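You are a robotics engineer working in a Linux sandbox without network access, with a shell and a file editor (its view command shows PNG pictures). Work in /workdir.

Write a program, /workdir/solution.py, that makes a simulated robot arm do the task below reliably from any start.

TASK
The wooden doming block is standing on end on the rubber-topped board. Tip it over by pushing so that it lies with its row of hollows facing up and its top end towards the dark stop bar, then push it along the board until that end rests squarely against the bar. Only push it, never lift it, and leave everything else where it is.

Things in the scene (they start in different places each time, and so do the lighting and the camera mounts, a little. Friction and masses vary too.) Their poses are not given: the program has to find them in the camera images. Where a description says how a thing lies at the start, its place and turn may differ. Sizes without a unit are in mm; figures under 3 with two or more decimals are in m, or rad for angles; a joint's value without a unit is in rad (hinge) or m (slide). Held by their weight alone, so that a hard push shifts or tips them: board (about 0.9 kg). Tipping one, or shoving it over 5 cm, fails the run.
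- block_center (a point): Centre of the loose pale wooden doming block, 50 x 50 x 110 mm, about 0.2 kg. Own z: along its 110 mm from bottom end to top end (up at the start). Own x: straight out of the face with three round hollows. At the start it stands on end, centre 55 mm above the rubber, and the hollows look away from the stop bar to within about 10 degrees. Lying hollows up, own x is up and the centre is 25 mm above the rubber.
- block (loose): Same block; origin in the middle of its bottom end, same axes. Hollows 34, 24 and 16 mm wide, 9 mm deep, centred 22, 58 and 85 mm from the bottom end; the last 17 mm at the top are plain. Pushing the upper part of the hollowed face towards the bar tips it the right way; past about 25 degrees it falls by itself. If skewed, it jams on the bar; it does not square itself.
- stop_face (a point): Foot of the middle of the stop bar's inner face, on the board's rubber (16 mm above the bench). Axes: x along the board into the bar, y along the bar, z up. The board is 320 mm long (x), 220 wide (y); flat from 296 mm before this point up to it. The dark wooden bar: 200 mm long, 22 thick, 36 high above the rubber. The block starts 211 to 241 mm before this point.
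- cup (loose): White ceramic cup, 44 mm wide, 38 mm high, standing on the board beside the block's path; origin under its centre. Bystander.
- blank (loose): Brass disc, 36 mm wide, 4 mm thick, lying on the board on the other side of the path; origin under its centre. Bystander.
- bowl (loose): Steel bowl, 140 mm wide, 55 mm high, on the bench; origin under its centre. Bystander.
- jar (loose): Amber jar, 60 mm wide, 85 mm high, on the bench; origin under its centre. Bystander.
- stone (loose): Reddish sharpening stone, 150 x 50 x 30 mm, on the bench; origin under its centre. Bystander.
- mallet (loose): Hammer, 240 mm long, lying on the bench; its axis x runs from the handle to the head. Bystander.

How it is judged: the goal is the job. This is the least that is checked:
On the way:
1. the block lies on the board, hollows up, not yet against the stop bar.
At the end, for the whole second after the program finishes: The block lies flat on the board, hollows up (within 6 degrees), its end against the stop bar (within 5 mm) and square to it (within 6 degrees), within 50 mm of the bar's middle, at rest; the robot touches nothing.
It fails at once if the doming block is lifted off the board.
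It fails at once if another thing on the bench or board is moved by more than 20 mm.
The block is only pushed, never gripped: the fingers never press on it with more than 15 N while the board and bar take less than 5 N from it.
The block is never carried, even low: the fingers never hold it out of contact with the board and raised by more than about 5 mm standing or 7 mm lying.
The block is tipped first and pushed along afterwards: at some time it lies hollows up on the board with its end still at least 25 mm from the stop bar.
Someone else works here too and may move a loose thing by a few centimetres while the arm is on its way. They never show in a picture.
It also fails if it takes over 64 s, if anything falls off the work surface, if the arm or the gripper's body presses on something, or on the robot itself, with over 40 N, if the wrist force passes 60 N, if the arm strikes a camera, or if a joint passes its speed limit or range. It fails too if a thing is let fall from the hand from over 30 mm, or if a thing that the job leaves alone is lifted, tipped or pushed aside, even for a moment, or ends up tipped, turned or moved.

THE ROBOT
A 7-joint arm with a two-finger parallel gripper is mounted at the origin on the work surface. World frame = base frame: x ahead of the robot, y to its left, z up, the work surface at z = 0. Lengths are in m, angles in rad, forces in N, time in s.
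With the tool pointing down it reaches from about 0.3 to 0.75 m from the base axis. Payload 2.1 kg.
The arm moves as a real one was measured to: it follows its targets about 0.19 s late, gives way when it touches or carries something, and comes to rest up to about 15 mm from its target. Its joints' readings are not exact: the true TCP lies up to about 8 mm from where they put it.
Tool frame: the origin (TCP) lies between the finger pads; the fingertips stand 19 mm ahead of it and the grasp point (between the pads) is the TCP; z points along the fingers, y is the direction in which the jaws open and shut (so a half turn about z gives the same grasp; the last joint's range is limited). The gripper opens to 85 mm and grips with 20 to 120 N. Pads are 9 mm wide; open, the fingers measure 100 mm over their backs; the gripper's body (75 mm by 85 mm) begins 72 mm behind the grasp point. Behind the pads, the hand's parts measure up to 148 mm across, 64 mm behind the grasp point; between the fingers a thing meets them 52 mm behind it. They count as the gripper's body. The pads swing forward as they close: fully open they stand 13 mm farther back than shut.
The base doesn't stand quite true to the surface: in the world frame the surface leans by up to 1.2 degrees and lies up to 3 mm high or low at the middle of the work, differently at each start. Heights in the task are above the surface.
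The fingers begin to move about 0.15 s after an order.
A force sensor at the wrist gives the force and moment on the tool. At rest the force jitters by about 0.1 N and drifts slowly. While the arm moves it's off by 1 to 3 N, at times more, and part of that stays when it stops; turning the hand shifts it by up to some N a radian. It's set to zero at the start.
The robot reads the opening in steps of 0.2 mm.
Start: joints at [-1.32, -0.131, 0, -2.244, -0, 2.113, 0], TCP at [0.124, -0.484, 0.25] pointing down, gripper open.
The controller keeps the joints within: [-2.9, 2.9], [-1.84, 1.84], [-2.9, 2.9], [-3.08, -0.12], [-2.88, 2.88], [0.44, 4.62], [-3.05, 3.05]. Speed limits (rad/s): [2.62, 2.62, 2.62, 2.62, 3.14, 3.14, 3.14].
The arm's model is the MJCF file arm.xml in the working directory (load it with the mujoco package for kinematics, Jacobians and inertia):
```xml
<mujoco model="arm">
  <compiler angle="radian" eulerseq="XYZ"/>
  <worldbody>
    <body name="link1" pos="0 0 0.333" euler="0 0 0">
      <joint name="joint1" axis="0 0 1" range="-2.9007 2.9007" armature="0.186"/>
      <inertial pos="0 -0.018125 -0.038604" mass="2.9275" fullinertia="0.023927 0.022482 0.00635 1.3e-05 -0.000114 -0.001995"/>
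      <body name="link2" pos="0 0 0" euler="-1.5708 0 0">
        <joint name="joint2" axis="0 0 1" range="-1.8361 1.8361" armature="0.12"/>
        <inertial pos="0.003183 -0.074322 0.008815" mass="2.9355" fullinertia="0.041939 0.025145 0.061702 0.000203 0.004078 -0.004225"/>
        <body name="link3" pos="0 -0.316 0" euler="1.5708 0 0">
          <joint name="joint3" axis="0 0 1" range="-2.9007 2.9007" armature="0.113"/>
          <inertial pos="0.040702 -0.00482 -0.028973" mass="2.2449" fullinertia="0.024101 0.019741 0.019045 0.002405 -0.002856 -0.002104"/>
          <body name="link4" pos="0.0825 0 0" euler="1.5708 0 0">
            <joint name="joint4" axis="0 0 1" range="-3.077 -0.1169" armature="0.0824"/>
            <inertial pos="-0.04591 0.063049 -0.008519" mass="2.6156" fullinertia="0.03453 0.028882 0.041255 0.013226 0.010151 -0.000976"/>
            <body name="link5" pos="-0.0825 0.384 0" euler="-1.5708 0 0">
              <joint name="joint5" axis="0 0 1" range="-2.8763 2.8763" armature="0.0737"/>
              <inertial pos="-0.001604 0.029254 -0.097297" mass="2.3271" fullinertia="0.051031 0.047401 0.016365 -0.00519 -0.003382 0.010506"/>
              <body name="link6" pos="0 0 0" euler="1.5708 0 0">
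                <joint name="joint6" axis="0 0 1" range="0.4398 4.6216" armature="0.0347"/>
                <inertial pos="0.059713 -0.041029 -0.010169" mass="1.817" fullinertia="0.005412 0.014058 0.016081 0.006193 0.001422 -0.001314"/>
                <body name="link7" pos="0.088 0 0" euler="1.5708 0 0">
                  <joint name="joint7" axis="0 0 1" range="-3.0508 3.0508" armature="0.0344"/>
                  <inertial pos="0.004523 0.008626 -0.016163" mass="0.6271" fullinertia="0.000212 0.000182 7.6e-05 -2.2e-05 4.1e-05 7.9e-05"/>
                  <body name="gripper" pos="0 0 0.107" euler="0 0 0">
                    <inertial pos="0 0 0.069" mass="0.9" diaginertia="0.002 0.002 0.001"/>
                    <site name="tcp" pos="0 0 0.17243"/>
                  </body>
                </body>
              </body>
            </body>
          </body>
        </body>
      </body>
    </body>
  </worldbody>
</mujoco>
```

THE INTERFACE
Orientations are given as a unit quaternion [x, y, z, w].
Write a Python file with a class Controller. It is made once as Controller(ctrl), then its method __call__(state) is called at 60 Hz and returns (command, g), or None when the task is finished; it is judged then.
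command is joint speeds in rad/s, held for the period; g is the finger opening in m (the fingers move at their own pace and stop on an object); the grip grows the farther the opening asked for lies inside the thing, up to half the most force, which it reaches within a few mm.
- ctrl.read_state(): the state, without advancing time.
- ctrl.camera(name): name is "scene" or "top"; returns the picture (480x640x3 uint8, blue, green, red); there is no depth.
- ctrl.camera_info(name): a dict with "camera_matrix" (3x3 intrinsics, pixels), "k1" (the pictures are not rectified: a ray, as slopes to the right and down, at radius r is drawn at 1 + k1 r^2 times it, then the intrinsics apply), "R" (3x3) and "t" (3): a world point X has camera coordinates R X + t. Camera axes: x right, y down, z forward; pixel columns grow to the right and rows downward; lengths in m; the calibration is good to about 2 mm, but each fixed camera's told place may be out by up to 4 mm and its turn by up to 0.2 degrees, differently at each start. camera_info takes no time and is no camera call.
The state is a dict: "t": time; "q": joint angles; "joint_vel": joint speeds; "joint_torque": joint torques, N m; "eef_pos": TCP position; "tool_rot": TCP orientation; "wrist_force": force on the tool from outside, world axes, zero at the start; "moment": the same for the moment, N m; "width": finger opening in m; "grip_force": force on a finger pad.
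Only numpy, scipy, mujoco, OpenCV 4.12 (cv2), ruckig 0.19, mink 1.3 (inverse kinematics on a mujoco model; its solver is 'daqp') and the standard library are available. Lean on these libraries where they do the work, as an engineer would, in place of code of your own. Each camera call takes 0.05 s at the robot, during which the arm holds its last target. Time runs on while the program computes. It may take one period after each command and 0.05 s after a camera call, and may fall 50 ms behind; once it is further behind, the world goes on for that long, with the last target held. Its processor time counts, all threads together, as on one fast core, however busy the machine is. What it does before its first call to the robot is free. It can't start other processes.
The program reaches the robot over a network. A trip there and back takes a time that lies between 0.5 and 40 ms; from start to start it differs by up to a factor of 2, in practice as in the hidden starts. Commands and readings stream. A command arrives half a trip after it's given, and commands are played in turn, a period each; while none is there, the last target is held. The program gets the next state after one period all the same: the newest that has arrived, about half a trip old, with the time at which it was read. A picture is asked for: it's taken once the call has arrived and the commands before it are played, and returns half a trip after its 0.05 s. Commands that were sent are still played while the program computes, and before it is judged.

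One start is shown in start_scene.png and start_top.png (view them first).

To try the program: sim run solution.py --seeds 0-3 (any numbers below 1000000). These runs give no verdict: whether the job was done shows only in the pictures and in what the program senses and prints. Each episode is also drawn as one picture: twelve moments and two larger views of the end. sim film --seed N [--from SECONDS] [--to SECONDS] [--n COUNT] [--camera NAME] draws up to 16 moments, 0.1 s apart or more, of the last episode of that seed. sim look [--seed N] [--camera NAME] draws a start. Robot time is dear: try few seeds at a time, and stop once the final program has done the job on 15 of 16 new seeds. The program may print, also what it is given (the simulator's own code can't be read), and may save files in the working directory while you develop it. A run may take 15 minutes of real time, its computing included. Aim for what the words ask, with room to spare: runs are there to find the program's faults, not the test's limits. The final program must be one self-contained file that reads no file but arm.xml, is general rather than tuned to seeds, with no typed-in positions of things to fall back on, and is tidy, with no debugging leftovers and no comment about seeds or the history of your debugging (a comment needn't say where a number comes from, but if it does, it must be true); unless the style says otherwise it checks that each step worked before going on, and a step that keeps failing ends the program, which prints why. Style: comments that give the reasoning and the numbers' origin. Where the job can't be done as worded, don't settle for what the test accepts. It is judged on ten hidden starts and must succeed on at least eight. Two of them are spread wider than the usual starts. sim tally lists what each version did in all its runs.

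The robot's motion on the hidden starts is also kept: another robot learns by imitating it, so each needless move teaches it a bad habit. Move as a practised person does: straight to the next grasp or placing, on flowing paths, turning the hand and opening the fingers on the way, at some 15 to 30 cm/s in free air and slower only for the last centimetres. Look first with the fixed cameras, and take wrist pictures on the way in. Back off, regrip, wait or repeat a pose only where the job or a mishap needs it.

View /workdir/start_scene.png

View /workdir/start_top.png

```bash
cd /workdir; ls -la; sim --help; sim run --help; sim look --help; sim film --help; nproc; python -V
```

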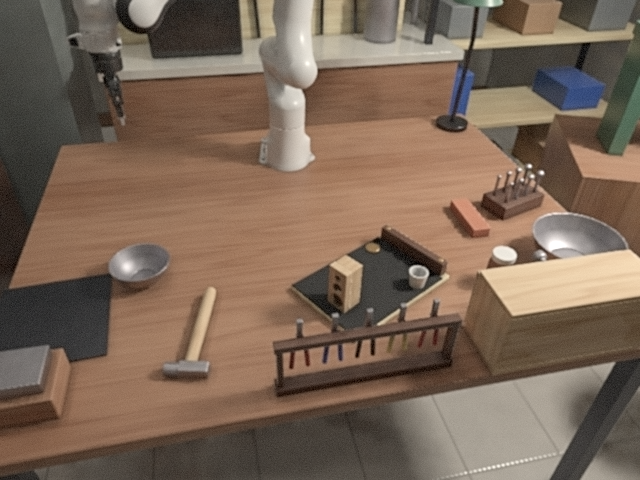

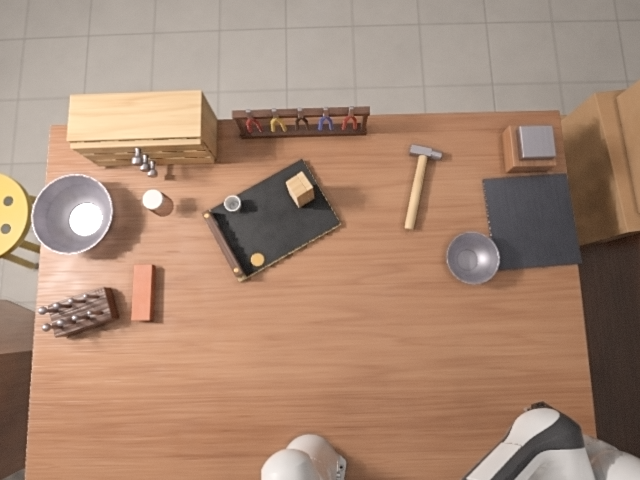

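```text
total 832
drwxr-xr-x  3 agent agent   4096 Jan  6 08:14 .
drwxr-xr-x 23 root  root    4096 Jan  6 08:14 ..
-rw-r--r--  1 agent agent   2520 Jan  1  1970 arm.xml
drwxr-xr-x  2 agent agent   4096 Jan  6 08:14 pics
-rw-r--r--  1 agent agent 466852 Jan  1  1970 start_scene.png
-rw-r--r--  1 agent agent 365526 Jan  1  1970 start_top.png
usage: sim [-h] {run,look,film,tally} ...

positional arguments:
  {run,look,film,tally}

options:
  -h, --help            show this help message and exit
usage: sim run [-h] [--seeds SEEDS] [--film] program

positional arguments:
  program

options:
  -h, --help     show this help message and exit
  --seeds SEEDS
  --film
usage: sim look [-h] [--seed SEED] [--camera CAMERA]

options:
  -h, --help       show this help message and exit
  --seed SEED
  --camera CAMERA
usage: sim film [-h] [--seed SEED] [--from START] [--to STOP] [--n N]
                [--camera CAMERA]

options:
  -h, --help       show this help message and exit
  --seed SEED
  --from START
  --to STOP
  --n N
  --camera CAMERA
4
Python 3.13.15
```

```bash
cd /workdir; for s in 0 1 2 3; do sim look --seed $s; done; sim look --seed 0 --camera top; ls -la pics .
```

```text
picture: /workdir/pics/look_1.png
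picture: /workdir/pics/look_2.png
picture: /workdir/pics/look_3.png
picture: /workdir/pics/look_4.png
picture: /workdir/pics/look_5.png
.:
total 832
drwxr-xr-x  3 agent agent   4096 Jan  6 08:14 .
drwxr-xr-x 23 root  root    4096 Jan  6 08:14 ..
-rw-r--r--  1 agent agent   2520 Jan  1  1970 arm.xml
drwxr-xr-x  2 agent agent   4096 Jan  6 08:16 pics
-rw-r--r--  1 agent agent 466852 Jan  1  1970 start_scene.png
-rw-r--r--  1 agent agent 365526 Jan  1  1970 start_top.png

pics:
total 2168
drwxr-xr-x 2 agent agent   4096 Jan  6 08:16 .
drwxr-xr-x 3 agent agent   4096 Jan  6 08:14 ..
-rw-r--r-- 1 agent agent 461240 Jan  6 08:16 look_1.png
-rw-r--r-- 1 agent agent 450513 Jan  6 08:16 look_2.png
-rw-r--r-- 1 agent agent 466570 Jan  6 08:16 look_3.png
-rw-r--r-- 1 agent agent 459709 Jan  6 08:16 look_4.png
-rw-r--r-- 1 agent agent 367762 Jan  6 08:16 look_5.png
```

```bash
cd /workdir; mkdir -p dev/cap; cat > dev/capture.py <<'E'
import numpy as np, pickle, time, os
class Controller:
    def __init__(s, ctrl):
        d={'state':ctrl.read_state()}
        for n in ('top','scene'):
            d[n]=[ctrl.camera(n) for _ in range(2)]; d[n+'_info']=ctrl.camera_info(n)
        import hashlib
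        h=hashlib.md5(np.asarray(d['top_info']['t']).tobytes()).hexdigest()[:6]
        pickle.dump(d,open('/workdir/dev/cap/%s.pkl'%h,'wb'))
        print(h, d['state'], d['top_info'], d['scene_info'], ctrl.read_state()['t'])
    def __call__(s,state): return None
E
time sim run dev/capture.py --seeds 0-1; ls dev/cap
```

```text
seed 0: ran (1.56 s)
  peaks (forces smoothed over 0.04 s; joint_speed as a share of its limit): {'wrist_N': 0.07, 'joint_speed': 0.0}
  printed:
    e3fbe3 {'t': 0.0, 'q': array([-1.32000675e+00, -1.30256672e-01,  1.38074860e-05, -2.24398448e+00,
           -3.99917101e-08,  2.11269757e+00,  1.26395378e-05]), 'joint_vel': array([-0.00376679, -0.00157582, -0.00320523,  0.00039035,  0.00192136,
            0.00494909,  0.00079339]), 'joint_torque': array([ -0.10906518, -26.14038308,  -0.16316505,  23.31901318,
             0.68473199,   2.42238676,   0.05560293]), 'eef_pos': array([ 0.12405912, -0.48423255,  0.24976577]), 'tool_rot': array([ 7.89990386e-01, -6.13119014e-01, -4.07502608e-04, -3.15101617e-04]), 'wrist_force': array([0., 0., 0.]), 'moment': array([-0.00352302, -0.00227882, -0.00529918]), 'grip_force': 0.0, 'width': 0.085337} {'camera_matrix': array([[445.58695497,   0.        , 321.57190769],
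           [  0.        , 445.58695497, 242.26080428],
           [  0.        ,   0.        ,   1.        ]]), 'k1': -0.025361706320096815, 'R': array([[-0.00588985, -0.99994104, -0.00912327],
           [-0.98634382,  0.00731097, -0.16453696],
           [ 0.16459396,  0.00802959, -0.98632873]]), 't': array([-0.04785374,  0.55979437,  1.12293612])} {'camera_matrix': array([[512.85872545,   0.        , 314.30157625],
           [  0.        , 512.85872545, 236.61301058],
           [  0.        ,   0.        ,   1.        ]]), 'k1': 0.013720254370108235, 'R': array([[ 0.19902811,  0.97987694,  0.01513269],
           [ 0.61033963, -0.11185859, -0.78420227],
           [-0.766729  ,  0.16531437, -0.62032073]]), 't': array([-0.07418669, -0.28268077,  1.72755636])} 0.25
seed 1: ran (1.58 s)
  peaks (forces smoothed over 0.04 s; joint_speed as a share of its limit): {'wrist_N': 0.04, 'joint_speed': 0.0}
  printed:
    457f4e {'t': 0.0, 'q': array([-1.31999848e+00, -1.30265784e-01,  1.50714608e-06, -2.24399853e+00,
            2.07994143e-06,  2.11271324e+00, -3.33288055e-06]), 'joint_vel': array([-3.38695008e-03, -9.15390846e-05,  4.22232506e-03,  3.81750290e-03,
            2.71092204e-03,  2.65540869e-03,  1.47842469e-03]), 'joint_torque': array([  0.39560668, -26.29484501,   0.42155211,  23.31547271,
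             0.73741307,   2.42441263,   0.05470925]), 'eef_pos': array([ 0.1240576 , -0.48423233,  0.24976525]), 'tool_rot': array([ 7.89993747e-01, -6.13114688e-01, -4.02216468e-04, -3.13165838e-04]), 'wrist_force': array([0., 0., 0.]), 'moment': array([ 0.00522929, -0.01196437,  0.00353978]), 'grip_force': 0.0, 'width': 0.085337} {'camera_matrix': array([[445.58695497,   0.        , 321.57190769],
           [  0.        , 445.58695497, 242.26080428],
           [  0.        ,   0.        ,   1.        ]]), 'k1': -0.025361706320096815, 'R': array([[-0.01999755, -0.99979899, -0.00144433],
           [-0.98741227,  0.01997646, -0.15690109],
           [ 0.1568984 , -0.00171149, -0.98761327]]), 't': array([-0.02724523,  0.55964573,  1.14874789])} {'camera_matrix': array([[512.85872545,   0.        , 314.30157625],
           [  0.        , 512.85872545, 236.61301058],
           [  0.        ,   0.        ,   1.        ]]), 'k1': 0.013720254370108235, 'R': array([[ 0.22614629,  0.97409019,  0.00248258],
           [ 0.57589141, -0.13164347, -0.80685753],
           [-0.78562519,  0.18389753, -0.59074086]]), 't': array([-0.09776541, -0.26872179,  1.71834479])} 0.275
2 run
457f4e.pkl
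e3fbe3.pkl

real	0m2.337s
user	0m0.018s
sys	0m0.004s
```

```bash
cd /workdir; rm dev/cap/*; sed -i "s/print(h.*/print(h)/" dev/capture.py; sim run dev/capture.py --seeds 0-23 > dev/cap.log; python - <<'E'
import re,os,pickle,cv2,numpy as np
t=open('dev/cap.log').read()
for s,h in re.findall(r'seed (\d+):.*?printed:\s+(\w+)',t,re.S):
    os.rename(f'dev/cap/{h}.pkl',f'dev/cap/s{s}.pkl')
for n in('top','scene'):
  for b in range(2):
    ims=[pickle.load(open(f'dev/cap/s{s}.pkl','rb'))[n][0] for s in range(b*12,b*12+12)]
    if n=='top': ims=[i[60:380,100:560] for i in ims]
    else: ims=[i[130:450,100:560] for i in ims]
    cv2.imwrite(f'dev/{n}{b}.png',np.vstack([np.hstack(ims[i*4:i*4+4]) for i in range(3)]))
E
```

View /workdir/dev/top0.png

View /workdir/dev/scene0.png

View /workdir/dev/top1.png

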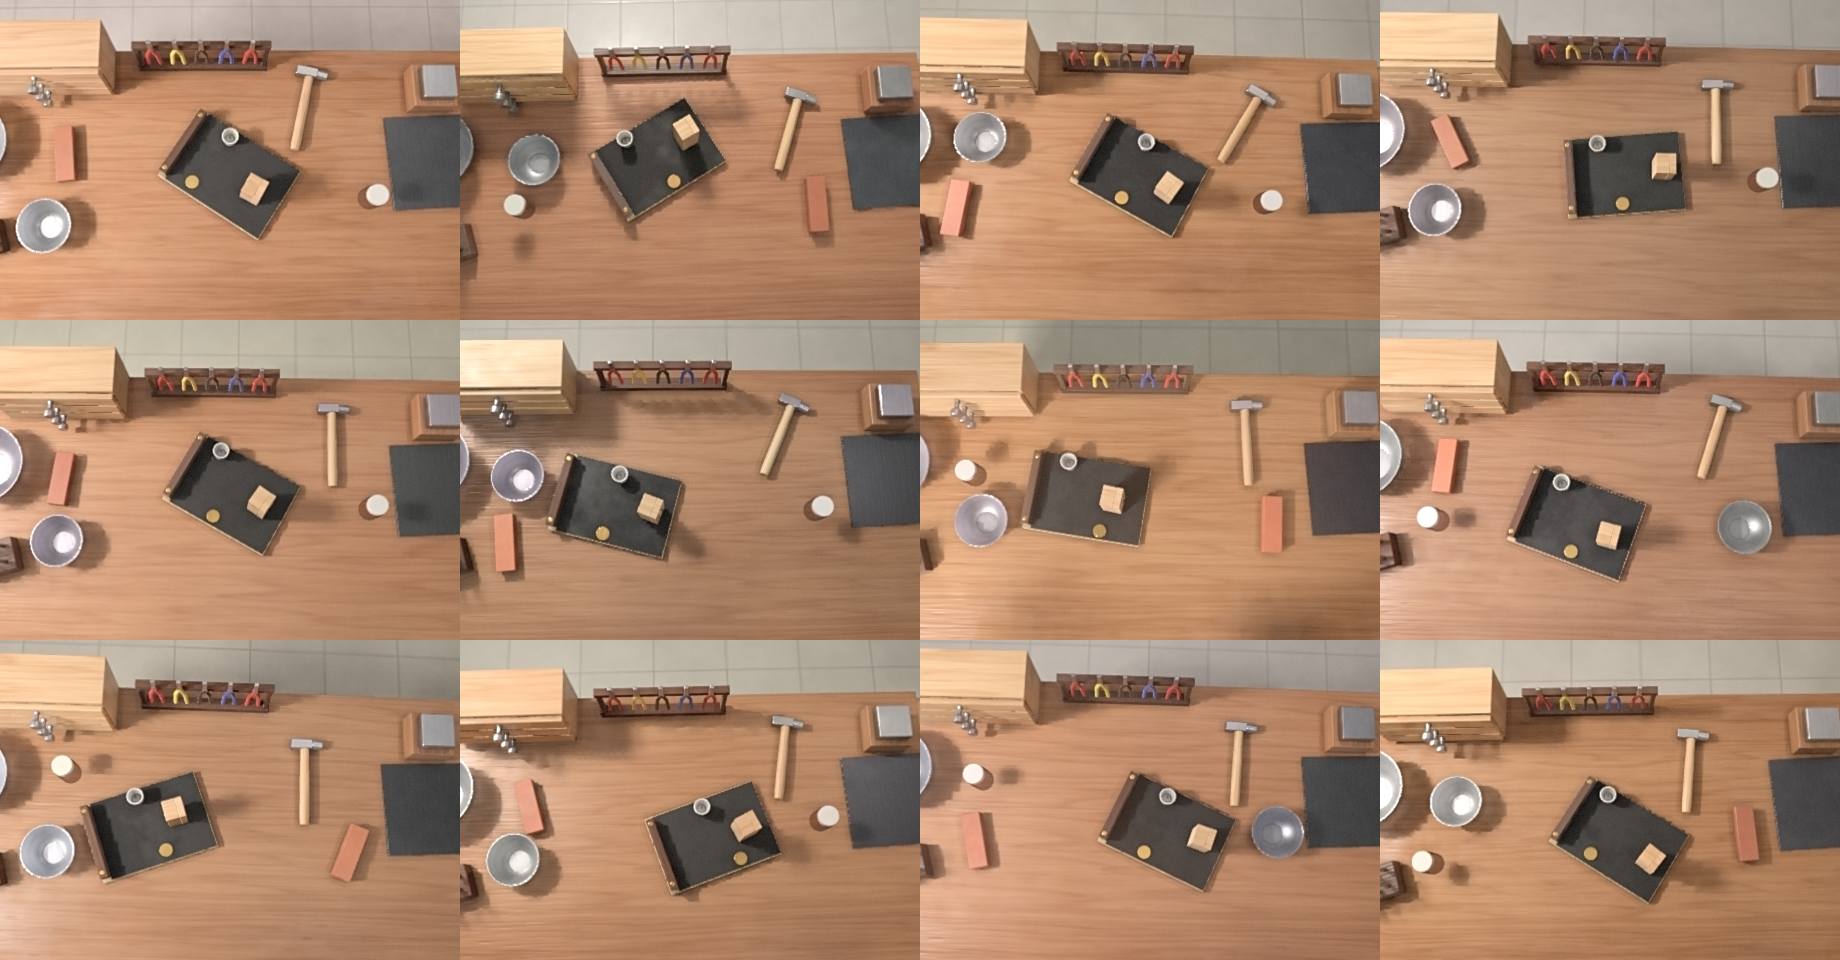

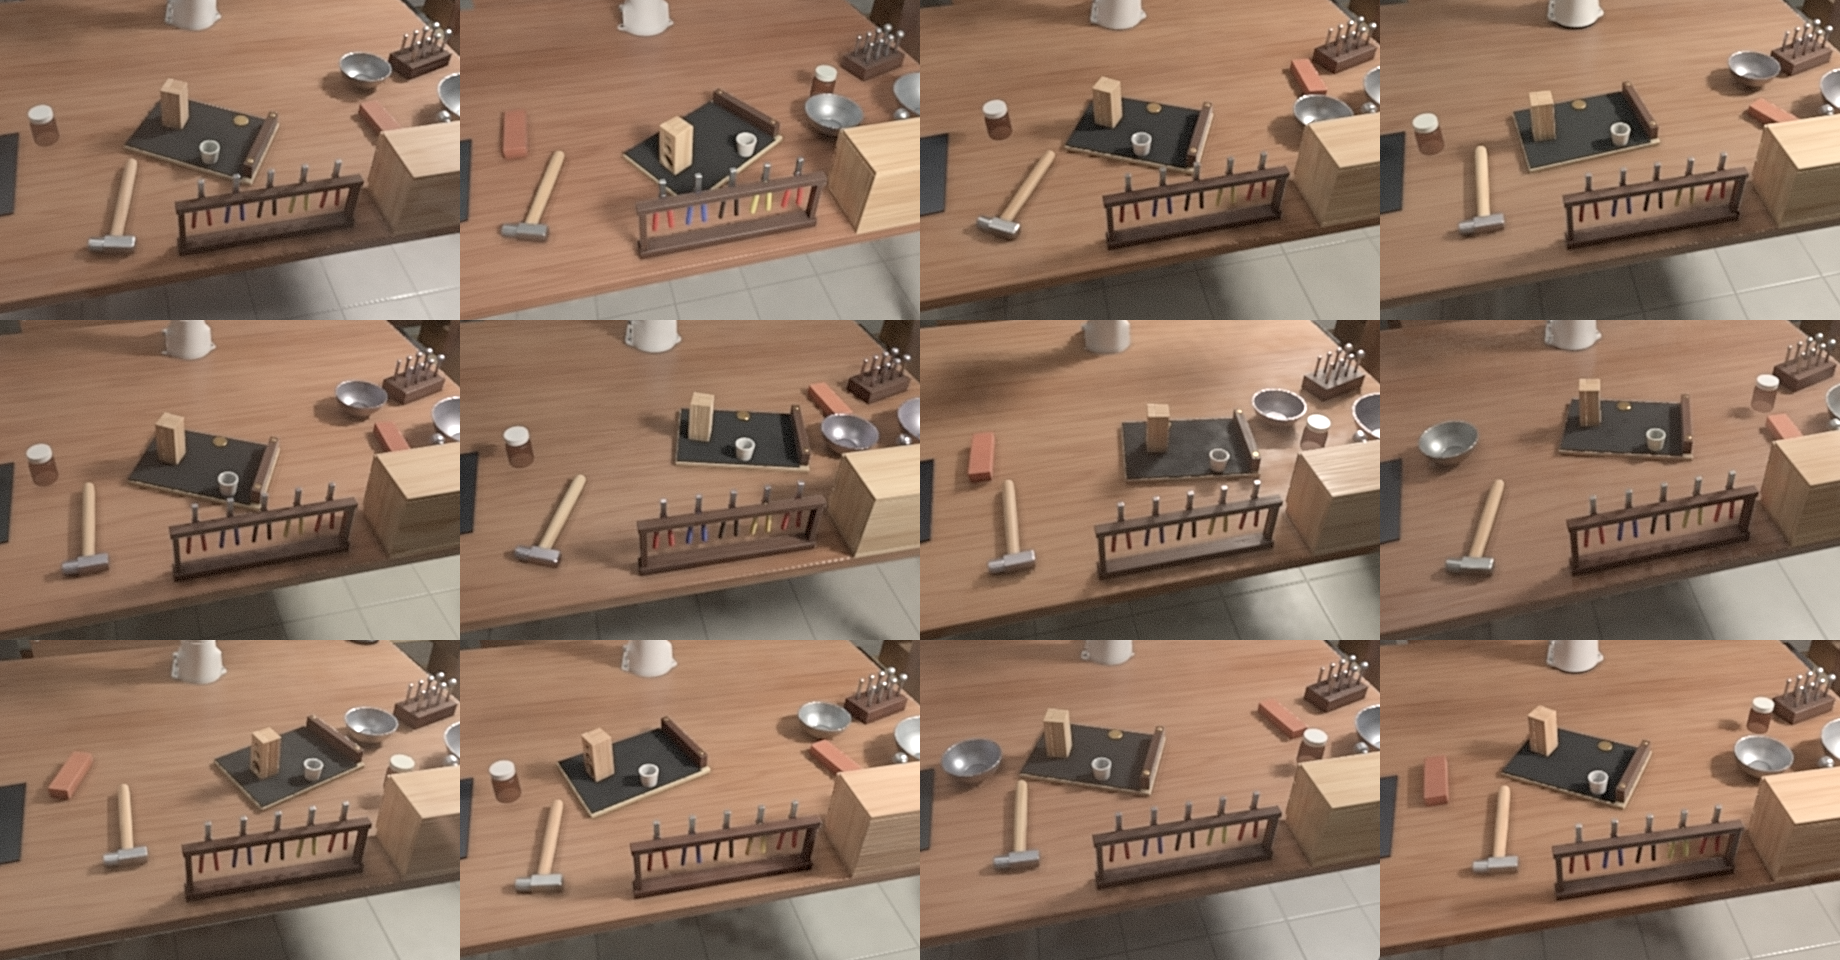

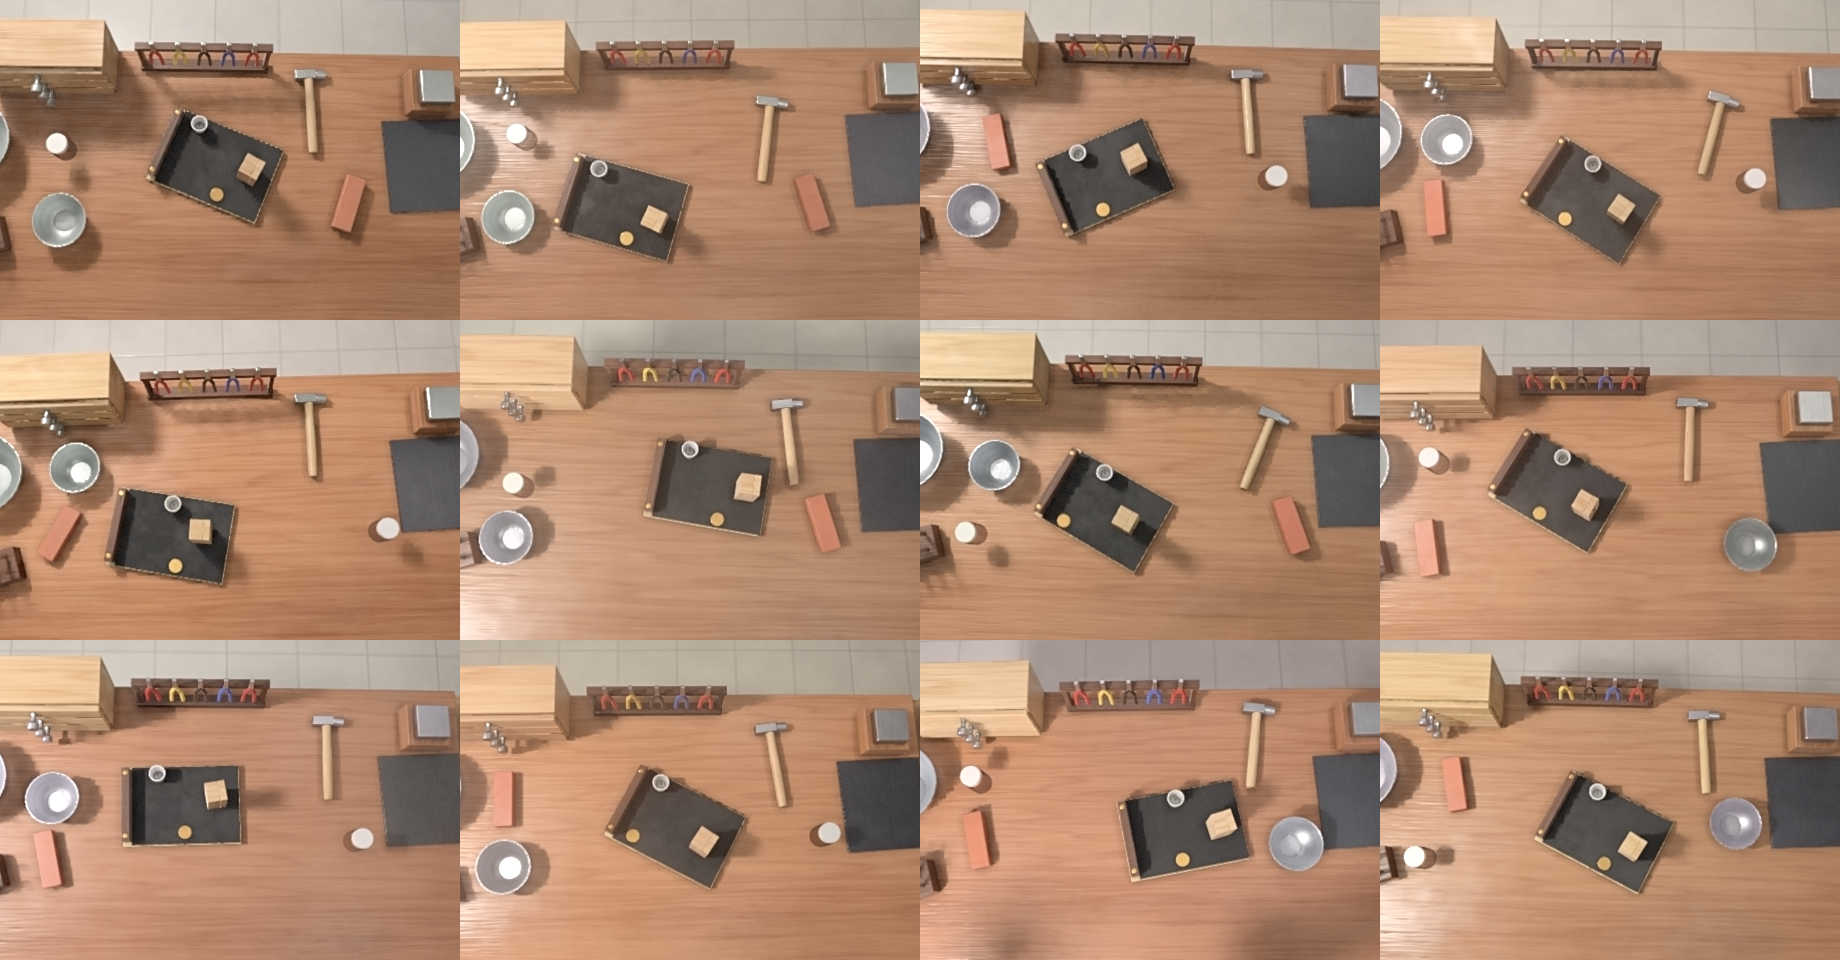

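```bash
cd /workdir; python - <<'E'
import pickle,cv2,numpy as np
rows=[]
for s,(a,b) in {0:((330,235),(305,268)),1:((300,220),(345,272)),6:((270,237),(368,258))}.items():
    d=pickle.load(open(f'dev/cap/s{s}.pkl','rb'))
    r=[]
    for n,c in(('top',a),('scene',b)):
        r.append(cv2.resize(d[n][0][c[1]-65:c[1]+65,c[0]-90:c[0]+90],None,fx=5,fy=5,interpolation=cv2.INTER_CUBIC))
    rows.append(np.hstack(r))
    print(np.std(d['top'][0].astype(float)-d['top'][1]))
cv2.imwrite('dev/z.png',np.vstack(rows))
for n in('top','scene'):
  i=d[n+'_info'];print(-i['R'].T@i['t'])
E
```

View /workdir/dev/z.png

```text
1.8755913702541898
1.9836783027124953
1.8987152074098832
[ 0.4058647  -0.05601698  1.21615367]
[ 1.52470298 -0.24542674  0.83167411]
```

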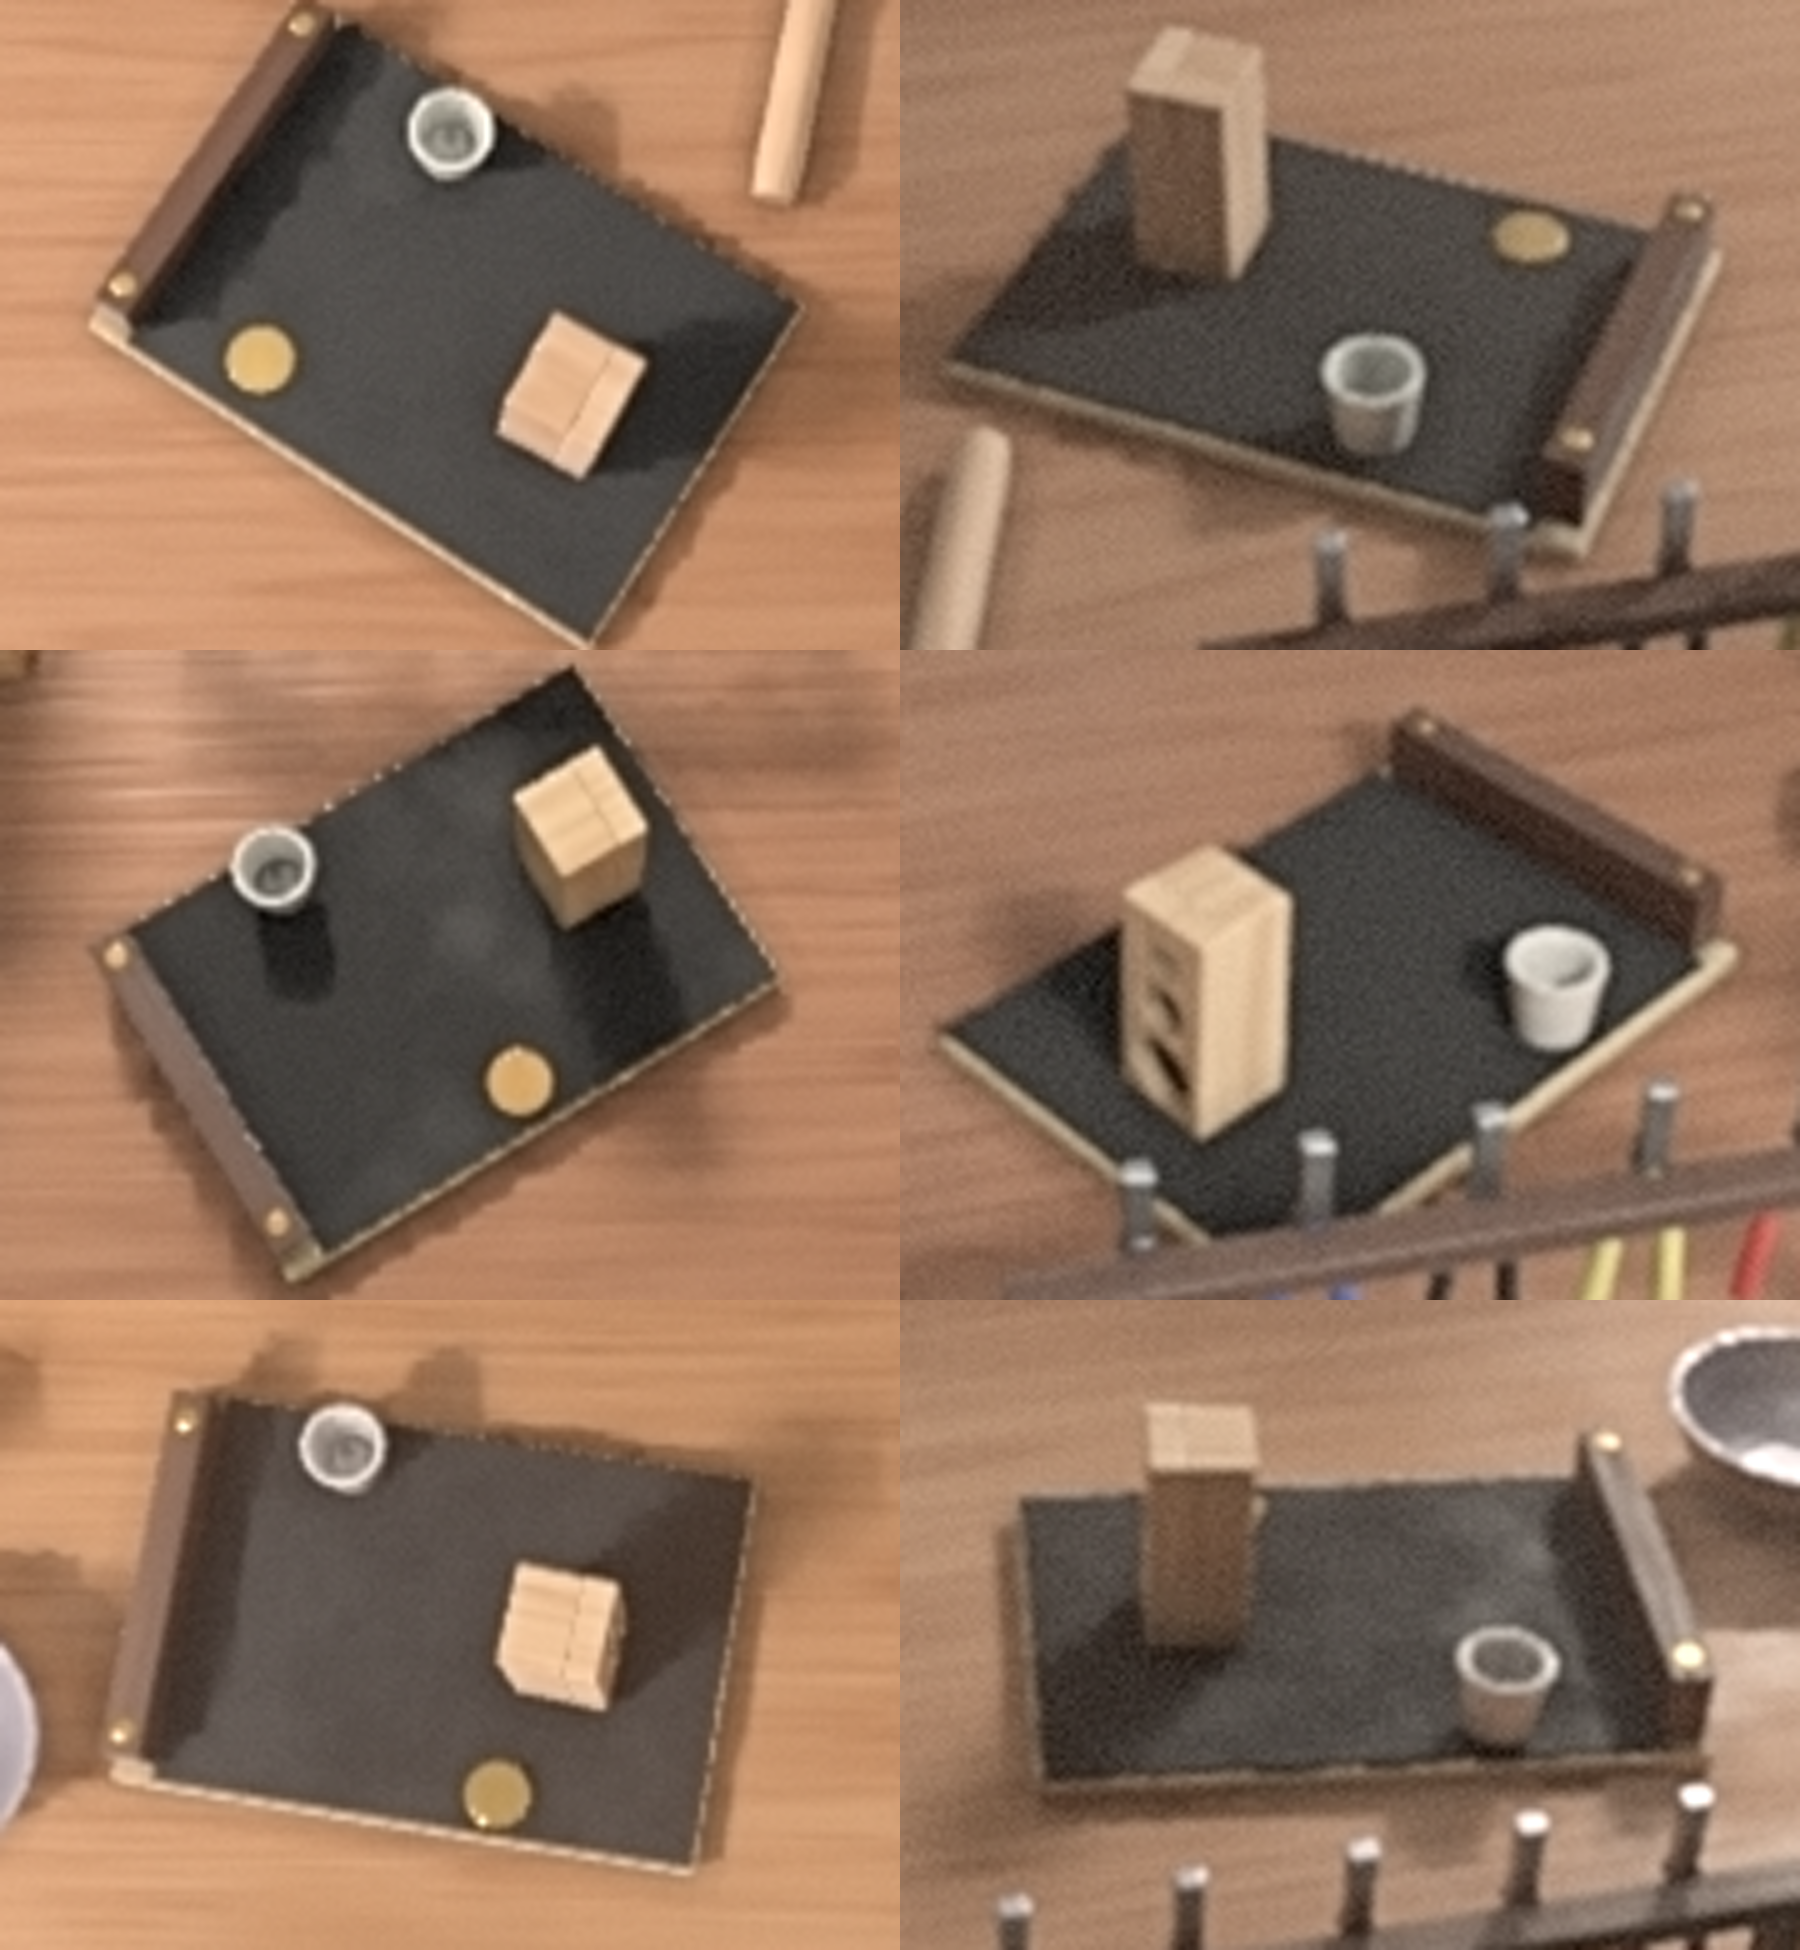

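```bash
cd /workdir; cat > dev/vis.py <<'E'
import cv2
import numpy as np
from scipy.spatial.transform import Rotation

RUBBER_Z = 0.016
BOARD_LENGTH, BOARD_HALF = 0.296, 0.110
BAR = np.array([0.022, 0.200, 0.036])
SIDE, LONG = 0.050, 0.110
STANDING, LYING = np.array([SIDE, SIDE, LONG]), np.array([LONG, SIDE, SIDE])

def rot_z(a):
    c, s = np.cos(a), np.sin(a)
    return np.array([[c, -s, 0], [s, c, 0], [0, 0, 1.0]])

def sample(image, uv):
    flat = uv.reshape(-1, uv.shape[-2], 2).astype(np.float32)
    return cv2.remap(image, flat, None, cv2.INTER_LINEAR).reshape(uv.shape[:-1] + image.shape[2:])

class Camera:
    def __init__(self, info):
        self.K, self.k1 = np.array(info["camera_matrix"]), info["k1"]
        self.R, self.t = np.array(info["R"]), np.array(info["t"])
        self.place = -self.R.T @ self.t
        self.shift = np.zeros(2)
    def project(self, points):
        p = points @ self.R.T + self.t
        ray = p[..., :2] / p[..., 2:]
        ray = ray * (1 + self.k1 * (ray**2).sum(-1, keepdims=True))
        return ray * self.K.diagonal()[:2] + self.K[:2, 2] + self.shift
E
python - <<'E'
import sys;sys.path.insert(0,'dev')
from vis import *
import pickle
ims=[]
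for s in [1,5,6,10,17,22]:
    d=pickle.load(open(f'dev/cap/s{s}.pkl','rb'))
    r=[]
    for n in('top','scene'):
        im=cv2.GaussianBlur(d[n][0].astype(np.float32),(0,0),0.8)
        im=im[90:350,130:560] if n=='top' else im[150:410,130:560]
        r.append(np.clip((im[...,2]-im[...,0])*2.5+30,0,255)); r.append(im[...,2])
    ims.append(np.hstack(r))
cv2.imwrite('dev/z.png',np.vstack(ims))
E
```

View /workdir/dev/z.png

```text
[ WARN:0@0.204] global loadsave.cpp:1063 imwrite_ Unsupported depth image for selected encoder is fallbacked to CV_8U.
```

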